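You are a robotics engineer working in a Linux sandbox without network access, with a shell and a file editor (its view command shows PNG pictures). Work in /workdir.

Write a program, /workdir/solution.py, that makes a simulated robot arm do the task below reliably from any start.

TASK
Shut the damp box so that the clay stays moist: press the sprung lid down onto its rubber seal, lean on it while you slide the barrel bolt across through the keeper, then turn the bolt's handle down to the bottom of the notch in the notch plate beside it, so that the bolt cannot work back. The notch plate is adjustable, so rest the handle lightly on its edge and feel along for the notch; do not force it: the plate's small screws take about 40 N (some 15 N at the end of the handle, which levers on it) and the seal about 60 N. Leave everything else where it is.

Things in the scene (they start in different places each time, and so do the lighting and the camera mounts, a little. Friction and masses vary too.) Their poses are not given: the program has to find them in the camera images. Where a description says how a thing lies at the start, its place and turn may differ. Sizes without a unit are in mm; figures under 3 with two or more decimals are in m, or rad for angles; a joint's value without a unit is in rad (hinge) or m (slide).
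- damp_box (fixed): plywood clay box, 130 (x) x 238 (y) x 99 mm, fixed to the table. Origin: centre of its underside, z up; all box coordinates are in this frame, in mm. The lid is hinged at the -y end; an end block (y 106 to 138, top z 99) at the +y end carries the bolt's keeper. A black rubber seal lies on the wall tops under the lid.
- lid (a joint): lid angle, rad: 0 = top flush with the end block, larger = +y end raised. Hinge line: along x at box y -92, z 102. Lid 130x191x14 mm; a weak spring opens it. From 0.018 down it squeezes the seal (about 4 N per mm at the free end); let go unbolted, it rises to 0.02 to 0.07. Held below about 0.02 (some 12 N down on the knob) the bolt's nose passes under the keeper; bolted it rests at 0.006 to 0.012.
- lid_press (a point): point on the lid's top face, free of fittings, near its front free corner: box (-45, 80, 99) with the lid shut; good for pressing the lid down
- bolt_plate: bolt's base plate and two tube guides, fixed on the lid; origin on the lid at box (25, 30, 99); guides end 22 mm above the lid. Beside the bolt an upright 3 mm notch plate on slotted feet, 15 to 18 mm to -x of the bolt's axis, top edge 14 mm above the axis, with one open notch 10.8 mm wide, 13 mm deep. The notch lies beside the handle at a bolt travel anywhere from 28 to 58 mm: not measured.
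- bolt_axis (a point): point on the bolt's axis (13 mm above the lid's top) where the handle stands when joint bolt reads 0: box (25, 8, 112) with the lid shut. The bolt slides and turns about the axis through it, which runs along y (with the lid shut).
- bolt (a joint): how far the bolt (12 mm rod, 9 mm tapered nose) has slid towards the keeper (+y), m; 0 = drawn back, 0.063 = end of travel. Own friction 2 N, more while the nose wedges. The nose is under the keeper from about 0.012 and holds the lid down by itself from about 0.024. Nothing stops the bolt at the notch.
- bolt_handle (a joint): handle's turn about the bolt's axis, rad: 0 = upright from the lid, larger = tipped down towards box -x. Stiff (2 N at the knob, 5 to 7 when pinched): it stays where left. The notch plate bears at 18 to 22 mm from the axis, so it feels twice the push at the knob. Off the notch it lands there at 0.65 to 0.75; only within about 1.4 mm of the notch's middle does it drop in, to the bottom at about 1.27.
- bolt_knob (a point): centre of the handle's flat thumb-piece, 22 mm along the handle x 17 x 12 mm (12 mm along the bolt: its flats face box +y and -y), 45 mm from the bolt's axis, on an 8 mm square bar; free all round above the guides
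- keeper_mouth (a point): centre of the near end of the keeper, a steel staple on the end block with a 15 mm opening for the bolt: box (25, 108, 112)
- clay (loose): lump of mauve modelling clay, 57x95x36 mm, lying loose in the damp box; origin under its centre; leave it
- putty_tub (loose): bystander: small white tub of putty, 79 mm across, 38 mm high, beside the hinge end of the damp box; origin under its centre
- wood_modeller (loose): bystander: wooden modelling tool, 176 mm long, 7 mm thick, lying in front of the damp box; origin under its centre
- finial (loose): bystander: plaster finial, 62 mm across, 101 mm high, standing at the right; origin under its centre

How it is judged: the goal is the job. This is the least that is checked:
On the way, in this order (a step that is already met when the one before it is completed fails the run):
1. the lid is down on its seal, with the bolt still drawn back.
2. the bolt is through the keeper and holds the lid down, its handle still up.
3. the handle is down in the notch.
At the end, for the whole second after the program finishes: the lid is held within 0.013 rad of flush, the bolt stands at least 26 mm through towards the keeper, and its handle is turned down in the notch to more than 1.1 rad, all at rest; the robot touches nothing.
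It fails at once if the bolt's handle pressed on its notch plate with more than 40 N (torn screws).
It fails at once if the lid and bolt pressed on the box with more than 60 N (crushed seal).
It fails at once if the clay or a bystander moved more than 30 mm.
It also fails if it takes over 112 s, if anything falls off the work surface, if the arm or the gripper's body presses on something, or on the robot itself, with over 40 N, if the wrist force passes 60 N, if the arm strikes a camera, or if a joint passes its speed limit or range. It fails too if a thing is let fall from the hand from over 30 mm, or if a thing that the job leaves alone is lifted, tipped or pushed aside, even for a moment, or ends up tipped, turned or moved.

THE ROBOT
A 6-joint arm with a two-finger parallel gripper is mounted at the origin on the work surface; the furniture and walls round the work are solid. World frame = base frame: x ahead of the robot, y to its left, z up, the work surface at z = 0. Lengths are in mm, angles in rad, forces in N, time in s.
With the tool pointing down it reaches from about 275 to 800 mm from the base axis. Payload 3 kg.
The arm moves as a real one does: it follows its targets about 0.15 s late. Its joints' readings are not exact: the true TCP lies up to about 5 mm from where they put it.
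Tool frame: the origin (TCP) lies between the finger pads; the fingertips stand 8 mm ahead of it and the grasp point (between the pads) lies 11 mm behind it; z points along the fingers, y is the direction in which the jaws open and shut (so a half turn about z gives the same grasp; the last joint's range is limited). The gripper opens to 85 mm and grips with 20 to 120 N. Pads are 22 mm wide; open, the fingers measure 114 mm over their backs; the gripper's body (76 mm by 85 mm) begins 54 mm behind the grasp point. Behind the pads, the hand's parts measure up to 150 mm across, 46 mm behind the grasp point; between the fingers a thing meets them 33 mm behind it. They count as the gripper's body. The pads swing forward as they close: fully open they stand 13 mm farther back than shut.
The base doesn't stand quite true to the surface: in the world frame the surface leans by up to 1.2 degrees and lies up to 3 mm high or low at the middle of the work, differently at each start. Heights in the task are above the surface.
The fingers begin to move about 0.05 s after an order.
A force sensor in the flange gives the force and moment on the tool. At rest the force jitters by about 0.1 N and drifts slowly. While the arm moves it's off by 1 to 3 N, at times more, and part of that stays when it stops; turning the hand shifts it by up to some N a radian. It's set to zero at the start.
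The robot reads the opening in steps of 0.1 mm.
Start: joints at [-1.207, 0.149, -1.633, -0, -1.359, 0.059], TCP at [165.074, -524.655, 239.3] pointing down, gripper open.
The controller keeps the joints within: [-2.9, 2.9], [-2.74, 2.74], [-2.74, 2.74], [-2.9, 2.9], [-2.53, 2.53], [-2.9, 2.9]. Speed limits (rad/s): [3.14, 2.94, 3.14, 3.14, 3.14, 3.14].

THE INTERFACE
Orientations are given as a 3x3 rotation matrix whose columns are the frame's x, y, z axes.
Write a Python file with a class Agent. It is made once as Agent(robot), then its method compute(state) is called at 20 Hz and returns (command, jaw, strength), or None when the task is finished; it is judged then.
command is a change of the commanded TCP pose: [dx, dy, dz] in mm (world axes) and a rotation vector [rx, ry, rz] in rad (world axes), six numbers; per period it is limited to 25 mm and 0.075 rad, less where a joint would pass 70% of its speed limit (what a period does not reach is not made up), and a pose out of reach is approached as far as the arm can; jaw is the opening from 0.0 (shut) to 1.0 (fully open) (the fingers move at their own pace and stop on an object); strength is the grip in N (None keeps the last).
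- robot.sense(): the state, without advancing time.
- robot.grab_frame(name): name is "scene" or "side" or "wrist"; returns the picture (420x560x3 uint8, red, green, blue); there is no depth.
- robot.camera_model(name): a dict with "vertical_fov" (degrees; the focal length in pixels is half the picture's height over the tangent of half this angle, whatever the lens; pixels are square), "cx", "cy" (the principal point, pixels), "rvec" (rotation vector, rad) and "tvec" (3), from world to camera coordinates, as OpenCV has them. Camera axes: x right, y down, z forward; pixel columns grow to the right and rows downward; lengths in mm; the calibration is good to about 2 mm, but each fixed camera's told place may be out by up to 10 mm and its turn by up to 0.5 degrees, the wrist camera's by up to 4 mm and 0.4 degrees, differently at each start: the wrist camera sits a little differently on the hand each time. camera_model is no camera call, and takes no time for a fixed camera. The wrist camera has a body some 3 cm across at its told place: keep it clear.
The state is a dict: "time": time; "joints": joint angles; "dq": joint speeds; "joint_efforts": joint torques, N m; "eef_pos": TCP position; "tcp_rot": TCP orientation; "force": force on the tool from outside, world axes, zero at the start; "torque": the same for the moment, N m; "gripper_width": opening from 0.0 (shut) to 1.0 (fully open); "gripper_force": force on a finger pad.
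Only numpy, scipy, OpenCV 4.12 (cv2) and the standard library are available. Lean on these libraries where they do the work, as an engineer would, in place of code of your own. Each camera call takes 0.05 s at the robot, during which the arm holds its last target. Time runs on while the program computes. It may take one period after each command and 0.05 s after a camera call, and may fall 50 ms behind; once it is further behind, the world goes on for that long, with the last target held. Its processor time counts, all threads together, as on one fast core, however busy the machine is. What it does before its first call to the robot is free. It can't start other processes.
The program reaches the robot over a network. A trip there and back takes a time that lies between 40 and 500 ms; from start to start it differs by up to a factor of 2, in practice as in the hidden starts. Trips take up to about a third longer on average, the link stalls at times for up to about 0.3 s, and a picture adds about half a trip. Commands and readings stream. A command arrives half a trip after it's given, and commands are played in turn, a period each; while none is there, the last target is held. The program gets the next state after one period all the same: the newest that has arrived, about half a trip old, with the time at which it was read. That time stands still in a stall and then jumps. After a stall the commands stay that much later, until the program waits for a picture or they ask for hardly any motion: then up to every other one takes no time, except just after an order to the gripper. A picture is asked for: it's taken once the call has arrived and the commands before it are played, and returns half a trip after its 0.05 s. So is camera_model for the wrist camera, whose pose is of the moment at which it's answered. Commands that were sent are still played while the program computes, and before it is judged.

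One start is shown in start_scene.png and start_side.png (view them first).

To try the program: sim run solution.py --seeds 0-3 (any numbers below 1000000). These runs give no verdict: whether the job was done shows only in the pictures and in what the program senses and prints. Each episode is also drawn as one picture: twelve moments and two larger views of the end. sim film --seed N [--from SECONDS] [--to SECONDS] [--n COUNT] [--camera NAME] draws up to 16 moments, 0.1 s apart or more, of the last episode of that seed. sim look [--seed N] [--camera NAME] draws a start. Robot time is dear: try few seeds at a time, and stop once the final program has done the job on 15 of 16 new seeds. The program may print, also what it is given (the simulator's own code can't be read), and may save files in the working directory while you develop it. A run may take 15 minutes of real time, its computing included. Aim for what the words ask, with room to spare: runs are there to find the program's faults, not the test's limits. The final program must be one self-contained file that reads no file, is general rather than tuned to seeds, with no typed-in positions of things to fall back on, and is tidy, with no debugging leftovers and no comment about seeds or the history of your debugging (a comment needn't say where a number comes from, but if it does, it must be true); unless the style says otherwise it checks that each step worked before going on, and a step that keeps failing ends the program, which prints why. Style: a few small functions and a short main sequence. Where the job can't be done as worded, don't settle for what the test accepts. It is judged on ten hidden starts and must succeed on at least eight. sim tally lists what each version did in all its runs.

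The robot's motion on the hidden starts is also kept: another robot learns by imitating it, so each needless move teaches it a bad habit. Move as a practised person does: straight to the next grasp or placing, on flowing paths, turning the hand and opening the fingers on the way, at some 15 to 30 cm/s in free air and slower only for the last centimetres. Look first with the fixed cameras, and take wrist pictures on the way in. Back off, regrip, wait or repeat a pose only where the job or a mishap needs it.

View /workdir/start_scene.png

View /workdir/start_side.png

```bash
cd /workdir; ls -la; sim --help; sim run --help; sim look --help; sim film --help; nproc; python3 -V
```

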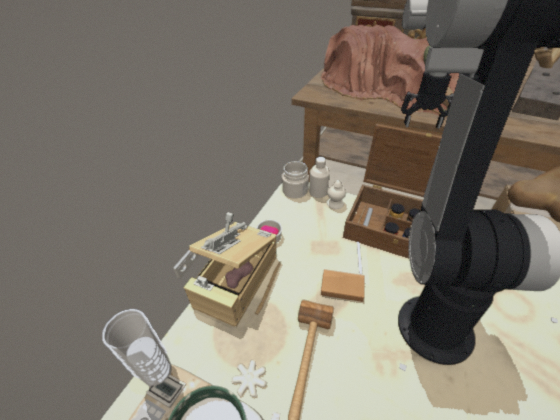

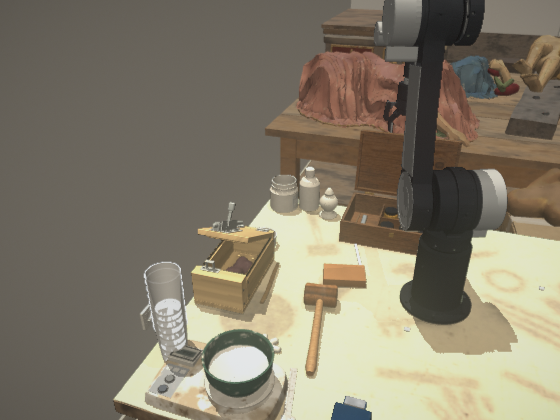

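```text
total 616
drwxr-xr-x  3 agent agent   4096 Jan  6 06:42 .
drwxr-xr-x 23 root  root    4096 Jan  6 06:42 ..
drwxr-xr-x  2 agent agent   4096 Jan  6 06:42 pics
-rw-r--r--  1 agent agent 351786 Jan  1  1970 start_scene.png
-rw-r--r--  1 agent agent 265557 Jan  1  1970 start_side.png
usage: sim [-h] {run,look,film,tally} ...

positional arguments:
  {run,look,film,tally}

options:
  -h, --help            show this help message and exit
usage: sim run [-h] [--seeds SEEDS] [--film] program

positional arguments:
  program

options:
  -h, --help     show this help message and exit
  --seeds SEEDS
  --film
usage: sim look [-h] [--seed SEED] [--camera CAMERA]

options:
  -h, --help       show this help message and exit
  --seed SEED
  --camera CAMERA
usage: sim film [-h] [--seed SEED] [--from START] [--to STOP] [--n N]
                [--camera CAMERA]

options:
  -h, --help       show this help message and exit
  --seed SEED
  --from START
  --to STOP
  --n N
  --camera CAMERA
4
Python 3.13.15
```

```bash
cd /workdir; for s in 0 1 2 3; do sim look --seed $s; done; sim look --seed 0 --camera wrist; ls pics; sim tally; python3 -c "import cv2,scipy,numpy;print(cv2.__version__,scipy.__version__,numpy.__version__)"; pip list 2>/dev/null
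```

```text
picture: /workdir/pics/look_1.png
picture: /workdir/pics/look_2.png
picture: /workdir/pics/look_3.png
picture: /workdir/pics/look_4.png
picture: /workdir/pics/look_5.png
look_1.png
look_2.png
look_3.png
look_4.png
look_5.png
no runs yet
4.12.0 1.16.1 2.3.5
```

```bash
cd /workdir; python3 -c "
import cv2,numpy as np
ims=[cv2.imread(f'pics/look_{i}.png') for i in range(1,6)]
print([i.shape for i in ims])
cv2.imwrite('m.png',np.vstack([np.hstack(ims[:2]),np.hstack(ims[2:4])]))"
```

View /workdir/m.png

View /workdir/pics/look_5.png

```text
[(420, 560, 3), (420, 560, 3), (420, 560, 3), (420, 560, 3), (420, 560, 3)]
```

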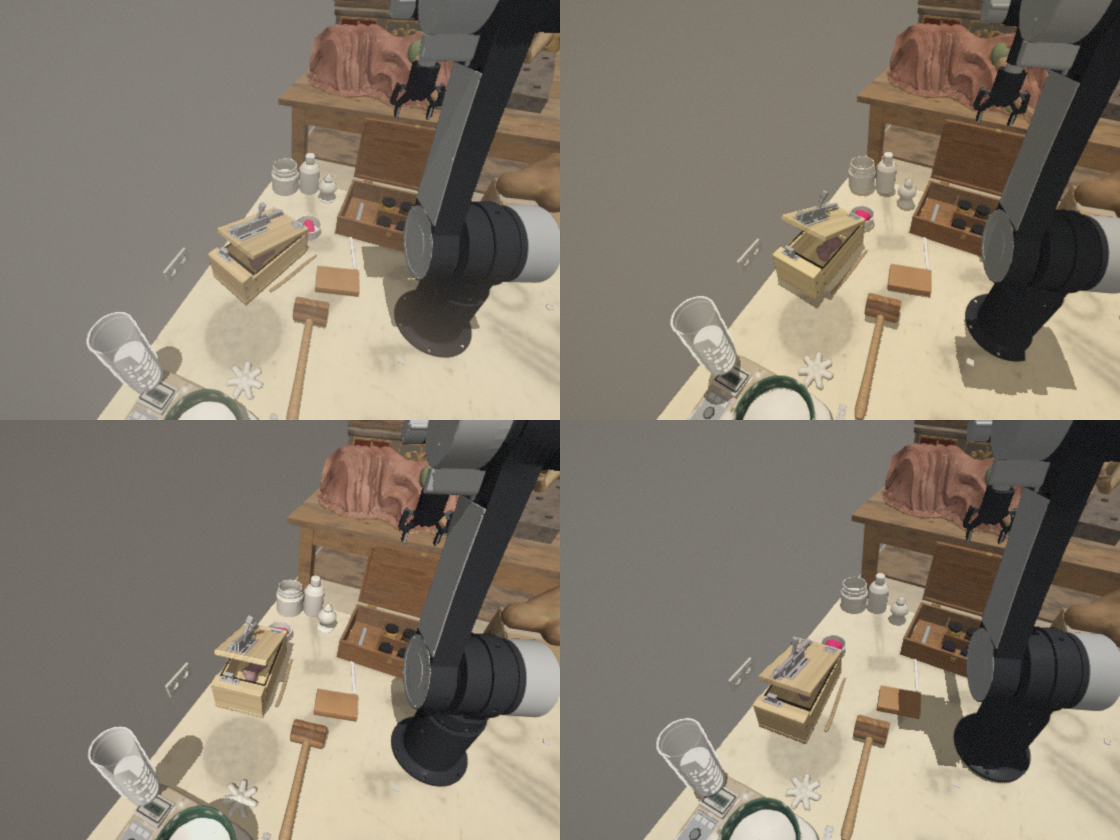

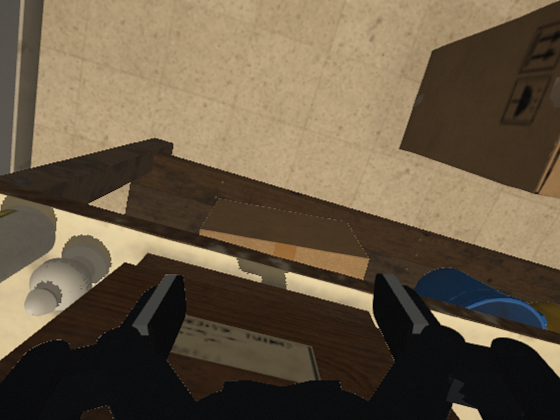

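```bash
cd /workdir; mkdir -p d; cat > probe0.py <<'E'
import numpy as np, pickle, os, time
class Agent:
    def __init__(s, robot): s.r=robot
    def compute(s, st):
        d={'st':st}
        for n in ('scene','side','wrist'):
            d[n]=(s.r.grab_frame(n), s.r.camera_model(n)); print(n,d[n][1], s.r.sense()['time'])
        print(st)
        k=len([f for f in os.listdir('/workdir/d') if f.startswith('s')])
        pickle.dump(d,open(f'/workdir/d/s{k}_{os.getpid()}_{time.time():.2f}.pkl','wb'))
        return None
E
sim run probe0.py --seeds 0-1; ls d pics
```

```text
seed 0: ran (2.77 s)
  peaks (forces smoothed over 0.04 s; joint_speed as a share of its limit): {'wrist_N': 0.03, 'joint_speed': 0.0}
  printed:
    scene {'vertical_fov': 67.13169222706752, 'cx': 281.2235879789334, 'cy': 212.75902175498632, 'rvec': array([ 0.52224585, -2.6896977 ,  1.14392252]), 'tvec': array([346.98488217, 258.57235176, 755.15134143])} 0.2667
    side {'vertical_fov': 46.888266216851356, 'cx': 283.3583343470609, 'cy': 214.33290405832213, 'rvec': array([ 0.43724106, -2.52953769,  1.46296589]), 'tvec': array([ 370.89716308,  222.81998095, 1201.7205073 ])} 0.7
    wrist {'vertical_fov': 66.042078020049, 'cx': 277.98104116788835, 'cy': 208.79206840066453, 'rvec': array([-0.46303436,  3.02386992,  0.47559435]), 'tvec': array([ -1.01304355, 481.54730009, 547.77537637])} 1.3583
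    {'time': 0.0, 'joints': array([-1.20710678e+00,  1.49595023e-01, -1.63352304e+00,  8.52538629e-05,
           -1.35950172e+00,  5.88685856e-02]), 'dq': array([ 0.00052872, -0.00013977, -0.00103805, -0.00024374, -0.00051243,
            0.000272  ]), 'joint_efforts': array([-1.00742661e-01, -3.42210983e+01,  2.02218958e+01, -7.38237004e-01,
            2.08272012e-03,  1.49573110e-02]), 'eef_pos': array([ 165.00888649, -524.42184354,  238.76616704]), 'tcp_rot': array([[ 3.00105146e-01, -9.53906085e-01, -2.87472447e-04],
           [-9.53905572e-01, -3.00105283e-01,  9.89604493e-04],
           [-1.03026175e-03, -2.27638323e-05, -9.99999469e-01]]), 'force': array([0., 0., 0.]), 'torque': array([-6.91188604e-05, -9.72524448e-04,  5.88290153e-04]), 'gripper_force': 0.0, 'gripper_width': 1.0003278688524588}
seed 1: ran (2.38 s)
  peaks (forces smoothed over 0.04 s; joint_speed as a share of its limit): {'wrist_N': 0.01, 'joint_speed': 0.0}
  printed:
    scene {'vertical_fov': 67.13169222706752, 'cx': 281.2235879789334, 'cy': 212.75902175498632, 'rvec': array([ 0.62811386, -2.67057175,  1.14455434]), 'tvec': array([386.63985117, 267.93353131, 751.33702417])} 0.2083
    side {'vertical_fov': 46.888266216851356, 'cx': 283.3583343470609, 'cy': 214.33290405832213, 'rvec': array([ 0.43719417, -2.56221388,  1.47156143]), 'tvec': array([ 367.03638061,  225.36235811, 1224.38486282])} 0.4583
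    wrist {'vertical_fov': 66.042078020049, 'cx': 277.98104116788835, 'cy': 208.79206840066453, 'rvec': array([-0.46300181,  3.02387352,  0.47559335]), 'tvec': array([ -1.01727693, 481.55010393, 547.76880685])} 1.0083
    {'time': 0.0, 'joints': array([-1.20711370e+00,  1.49611517e-01, -1.63354221e+00,  6.58420037e-05,
           -1.35949566e+00,  5.89071936e-02]), 'dq': array([-1.24226459e-04,  2.31674051e-04, -1.05140666e-03,  6.13909894e-05,
            1.21426177e-03,  7.63480529e-04]), 'joint_efforts': array([  0.42921084, -25.1916854 ,  20.2005428 ,  -0.68960453,
             0.03032406,   0.03469314]), 'eef_pos': array([ 164.99739315, -524.41888463,  238.74862564]), 'tcp_rot': array([[ 3.00065595e-01, -9.53918518e-01, -3.15732586e-04],
           [-9.53917983e-01, -3.00065761e-01,  1.01051600e-03],
           [-1.05869046e-03, -2.03809296e-06, -9.99999440e-01]]), 'force': array([0., 0., 0.]), 'torque': array([0.01127211, 0.00751431, 0.00424746]), 'gripper_force': 0.0, 'gripper_width': 1.0003278688524588}
2 run
d:
s0_958_1799217790.54.pkl
s1_957_1799217790.66.pkl

pics:
look_1.png
look_2.png
look_3.png
look_4.png
look_5.png
```

```bash
cd /workdir; python3 -c "
import cv2,numpy as np,pickle,glob
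np.set_printoptions(precision=3,suppress=True)
rows=[]
for f in sorted(glob.glob('d/s*')):
    d=pickle.load(open(f,'rb'))
    for n in ('scene','side','wrist'):
        m=d[n][1];R=cv2.Rodrigues(m['rvec'])[0];C=-R.T@m['tvec'];print(n,C,R[2])
    T=d['st']['tcp_rot'];print('in tool',T.T@(C-d['st']['eef_pos']),'\n',T.T@R.T)
    rows.append(np.hstack([cv2.resize(d[n][0][170:350,160:340,::-1],None,fx=4,fy=4,interpolation=cv2.INTER_CUBIC) for n in ('scene','side')]))
cv2.imwrite('m.png',np.vstack(rows))"
```

View /workdir/m.png

```text
scene [195.61  494.867 708.964] [ 0.313 -0.651 -0.691]
side [  48.809 1013.579  809.257] [ 0.276 -0.818 -0.506]
wrist [ 185.876 -598.162  373.624] [-0.091  0.293 -0.952]
in tool [  76.467    2.211 -134.957] 
 [[-0.001 -0.952 -0.306]
 [ 1.    -0.001 -0.002]
 [ 0.001 -0.306  0.952]]
scene [166.244 466.607 715.649] [ 0.29  -0.663 -0.691]
side [ 18.022 999.334 795.205] [ 0.304 -0.813 -0.497]
wrist [ 185.89  -598.157  373.631] [-0.091  0.293 -0.952]
in tool [  76.464    2.206 -134.944] 
 [[-0.001 -0.952 -0.306]
 [ 1.    -0.001 -0.002]
 [ 0.001 -0.306  0.952]]
```

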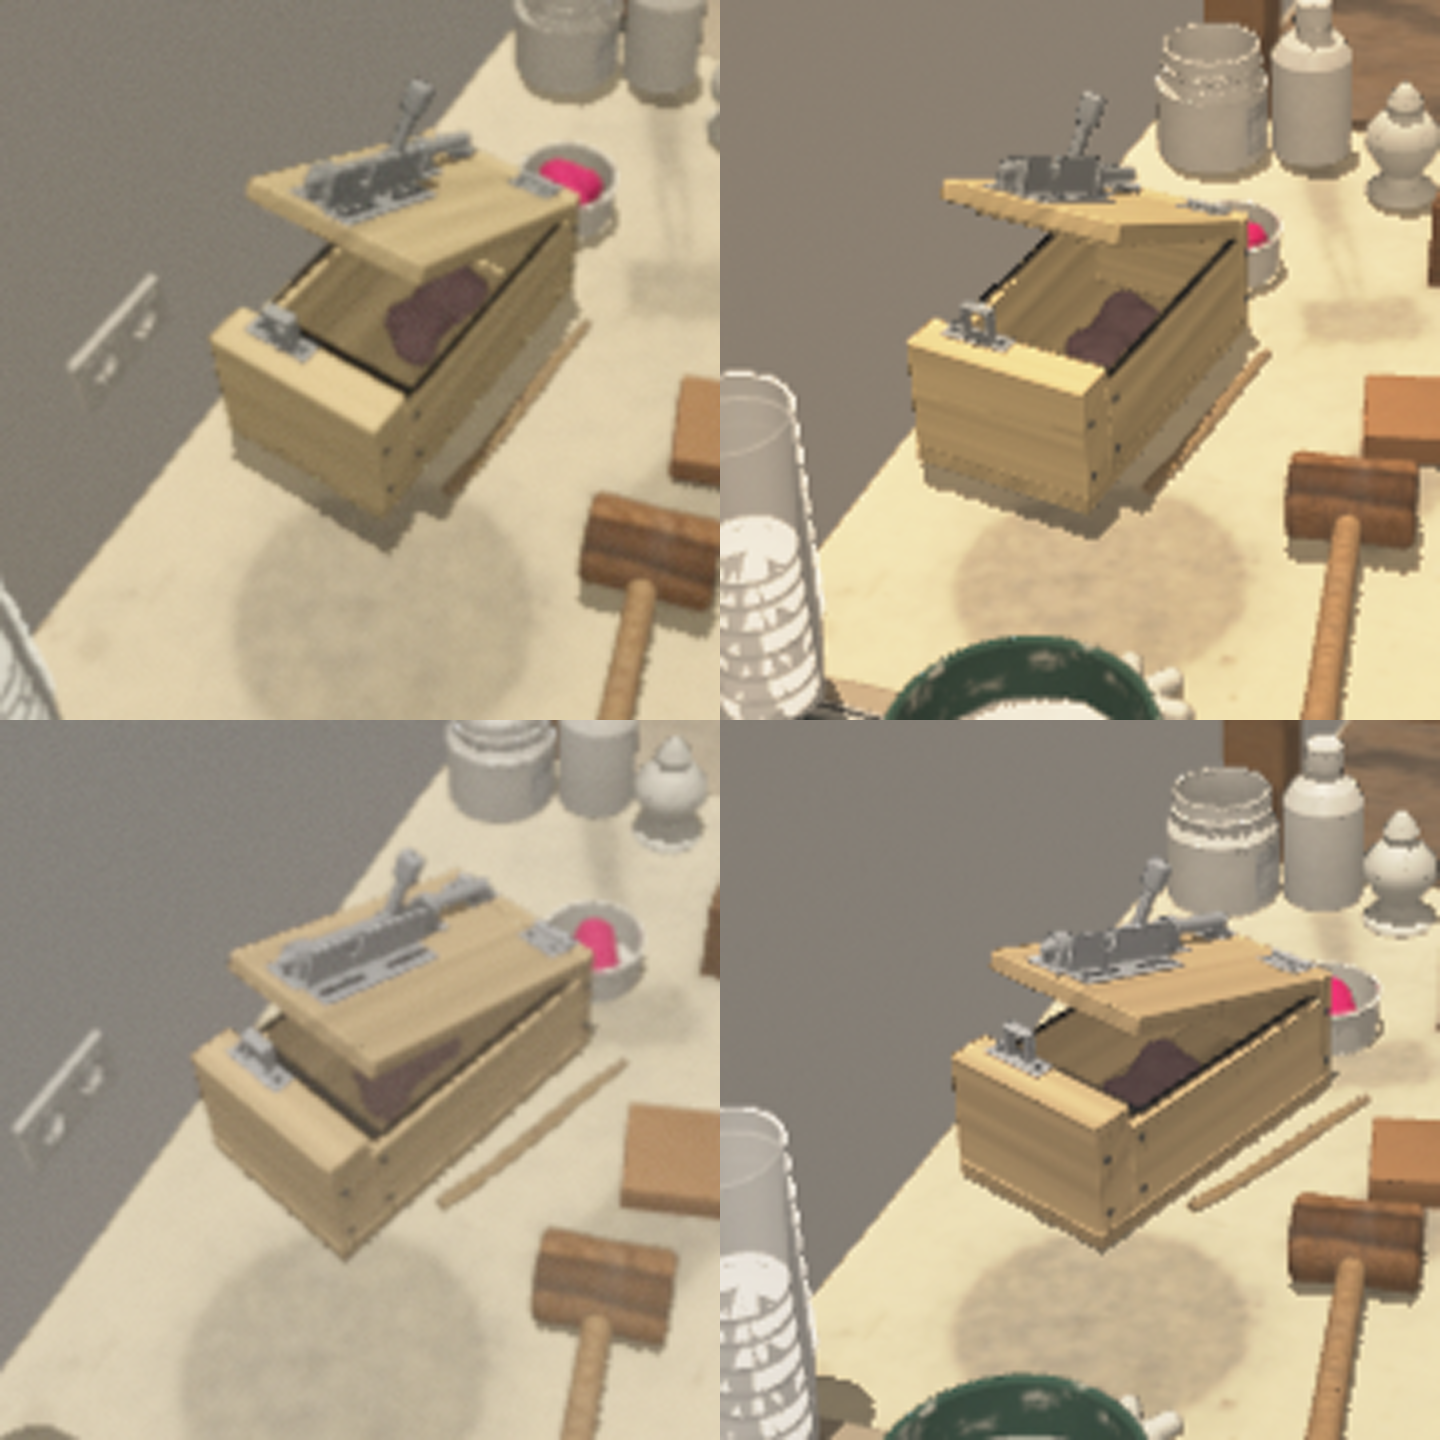

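```bash
cd /workdir; cat > t1.py <<'E'
import cv2,numpy as np,pickle,glob
from scipy.optimize import least_squares
from scipy.spatial.transform import Rotation as Ro
np.set_printoptions(precision=3,suppress=True)
def proj(m,P):
    f=210/np.tan(np.radians(m['vertical_fov'])/2);c=Ro.from_rotvec(m['rvec']).apply(P)+m['tvec']
    return c[...,:2]/c[...,2:]*f+[m['cx'],m['cy']]
def tri(d,a,b):
    a=(np.array(a)+.5)/4-.5+[160,170];b=(np.array(b)-[720,0]+.5)/4-.5+[160,170]
    r=least_squares(lambda p:np.r_[proj(d['scene'][1],p)-a,proj(d['side'][1],p)-b],[500,0,50]);return r.x,r.fun
def onz(m,a,z):
    a=(np.array(a)+.5)/4-.5+[160,170]
    return least_squares(lambda p:proj(m,np.r_[p,z])-a,[500,0]).x
fs=sorted(glob.glob('d/s*'))
d=pickle.load(open(fs[0],'rb'))
for n,a,b in[('blk+x',(212,335),(908,340)),('blk-x',(380,432),(1088,393)),('bot',(385,515),(1090,512)),('lid-x',(420,268),(1115,227)),('lid+x',(248,182),(944,182)),('knob',(416,100),(1090,110))]:
    print(n,tri(d,a,b))
for a in[(30,635),(480,60)]:print('table edge',onz(d['scene'][1],a,0))
print(onz(d['scene'][1],(212,335),99),onz(d['scene'][1],(380,432),99),onz(d['scene'][1],(385,515),0),onz(d['scene'][1],(575,305),0))
d=pickle.load(open(fs[1],'rb'))
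print(onz(d['scene'][1],(193,1058-720),99),onz(d['scene'][1],(335,1172-720),99),onz(d['scene'][1],(345,1260-720),0),onz(d['scene'][1],(595,1030-720),0))
print(tri(d,(407,868-720),(1155,876-720)))
E
python3 t1.py
```

```text
blk+x (array([551.343, 129.443, 105.385]), array([ 0.869,  0.477, -0.926, -0.454]))
blk-x (array([424.3  , 145.192, 107.07 ]), array([ 1.378,  0.472, -1.501, -0.399]))
bot (array([427.633, 140.721,  10.055]), array([ 1.588,  0.497, -1.645, -0.385]))
lid-x (array([424.641,  94.187, 194.876]), array([ 1.02 ,  0.369, -1.154, -0.331]))
lid+x (array([543.917,  82.109, 196.396]), array([ 1.016,  0.615, -1.126, -0.621]))
knob (array([484.206, -12.426, 210.169]), array([ 1.04 ,  0.466, -1.147, -0.437]))
table edge [581.49 297.69]
table edge [ 585.493 -300.871]
[557.868 125.299] [430.823 140.797] [435.245 136.185] [396.556 -76.683]
[538.82   79.405] [417.394 121.199] [421.674 121.517] [ 336.67  -114.179]
(array([467.58 , -87.138, 141.55 ]), array([-0.456, -0.142,  0.473,  0.143]))
```

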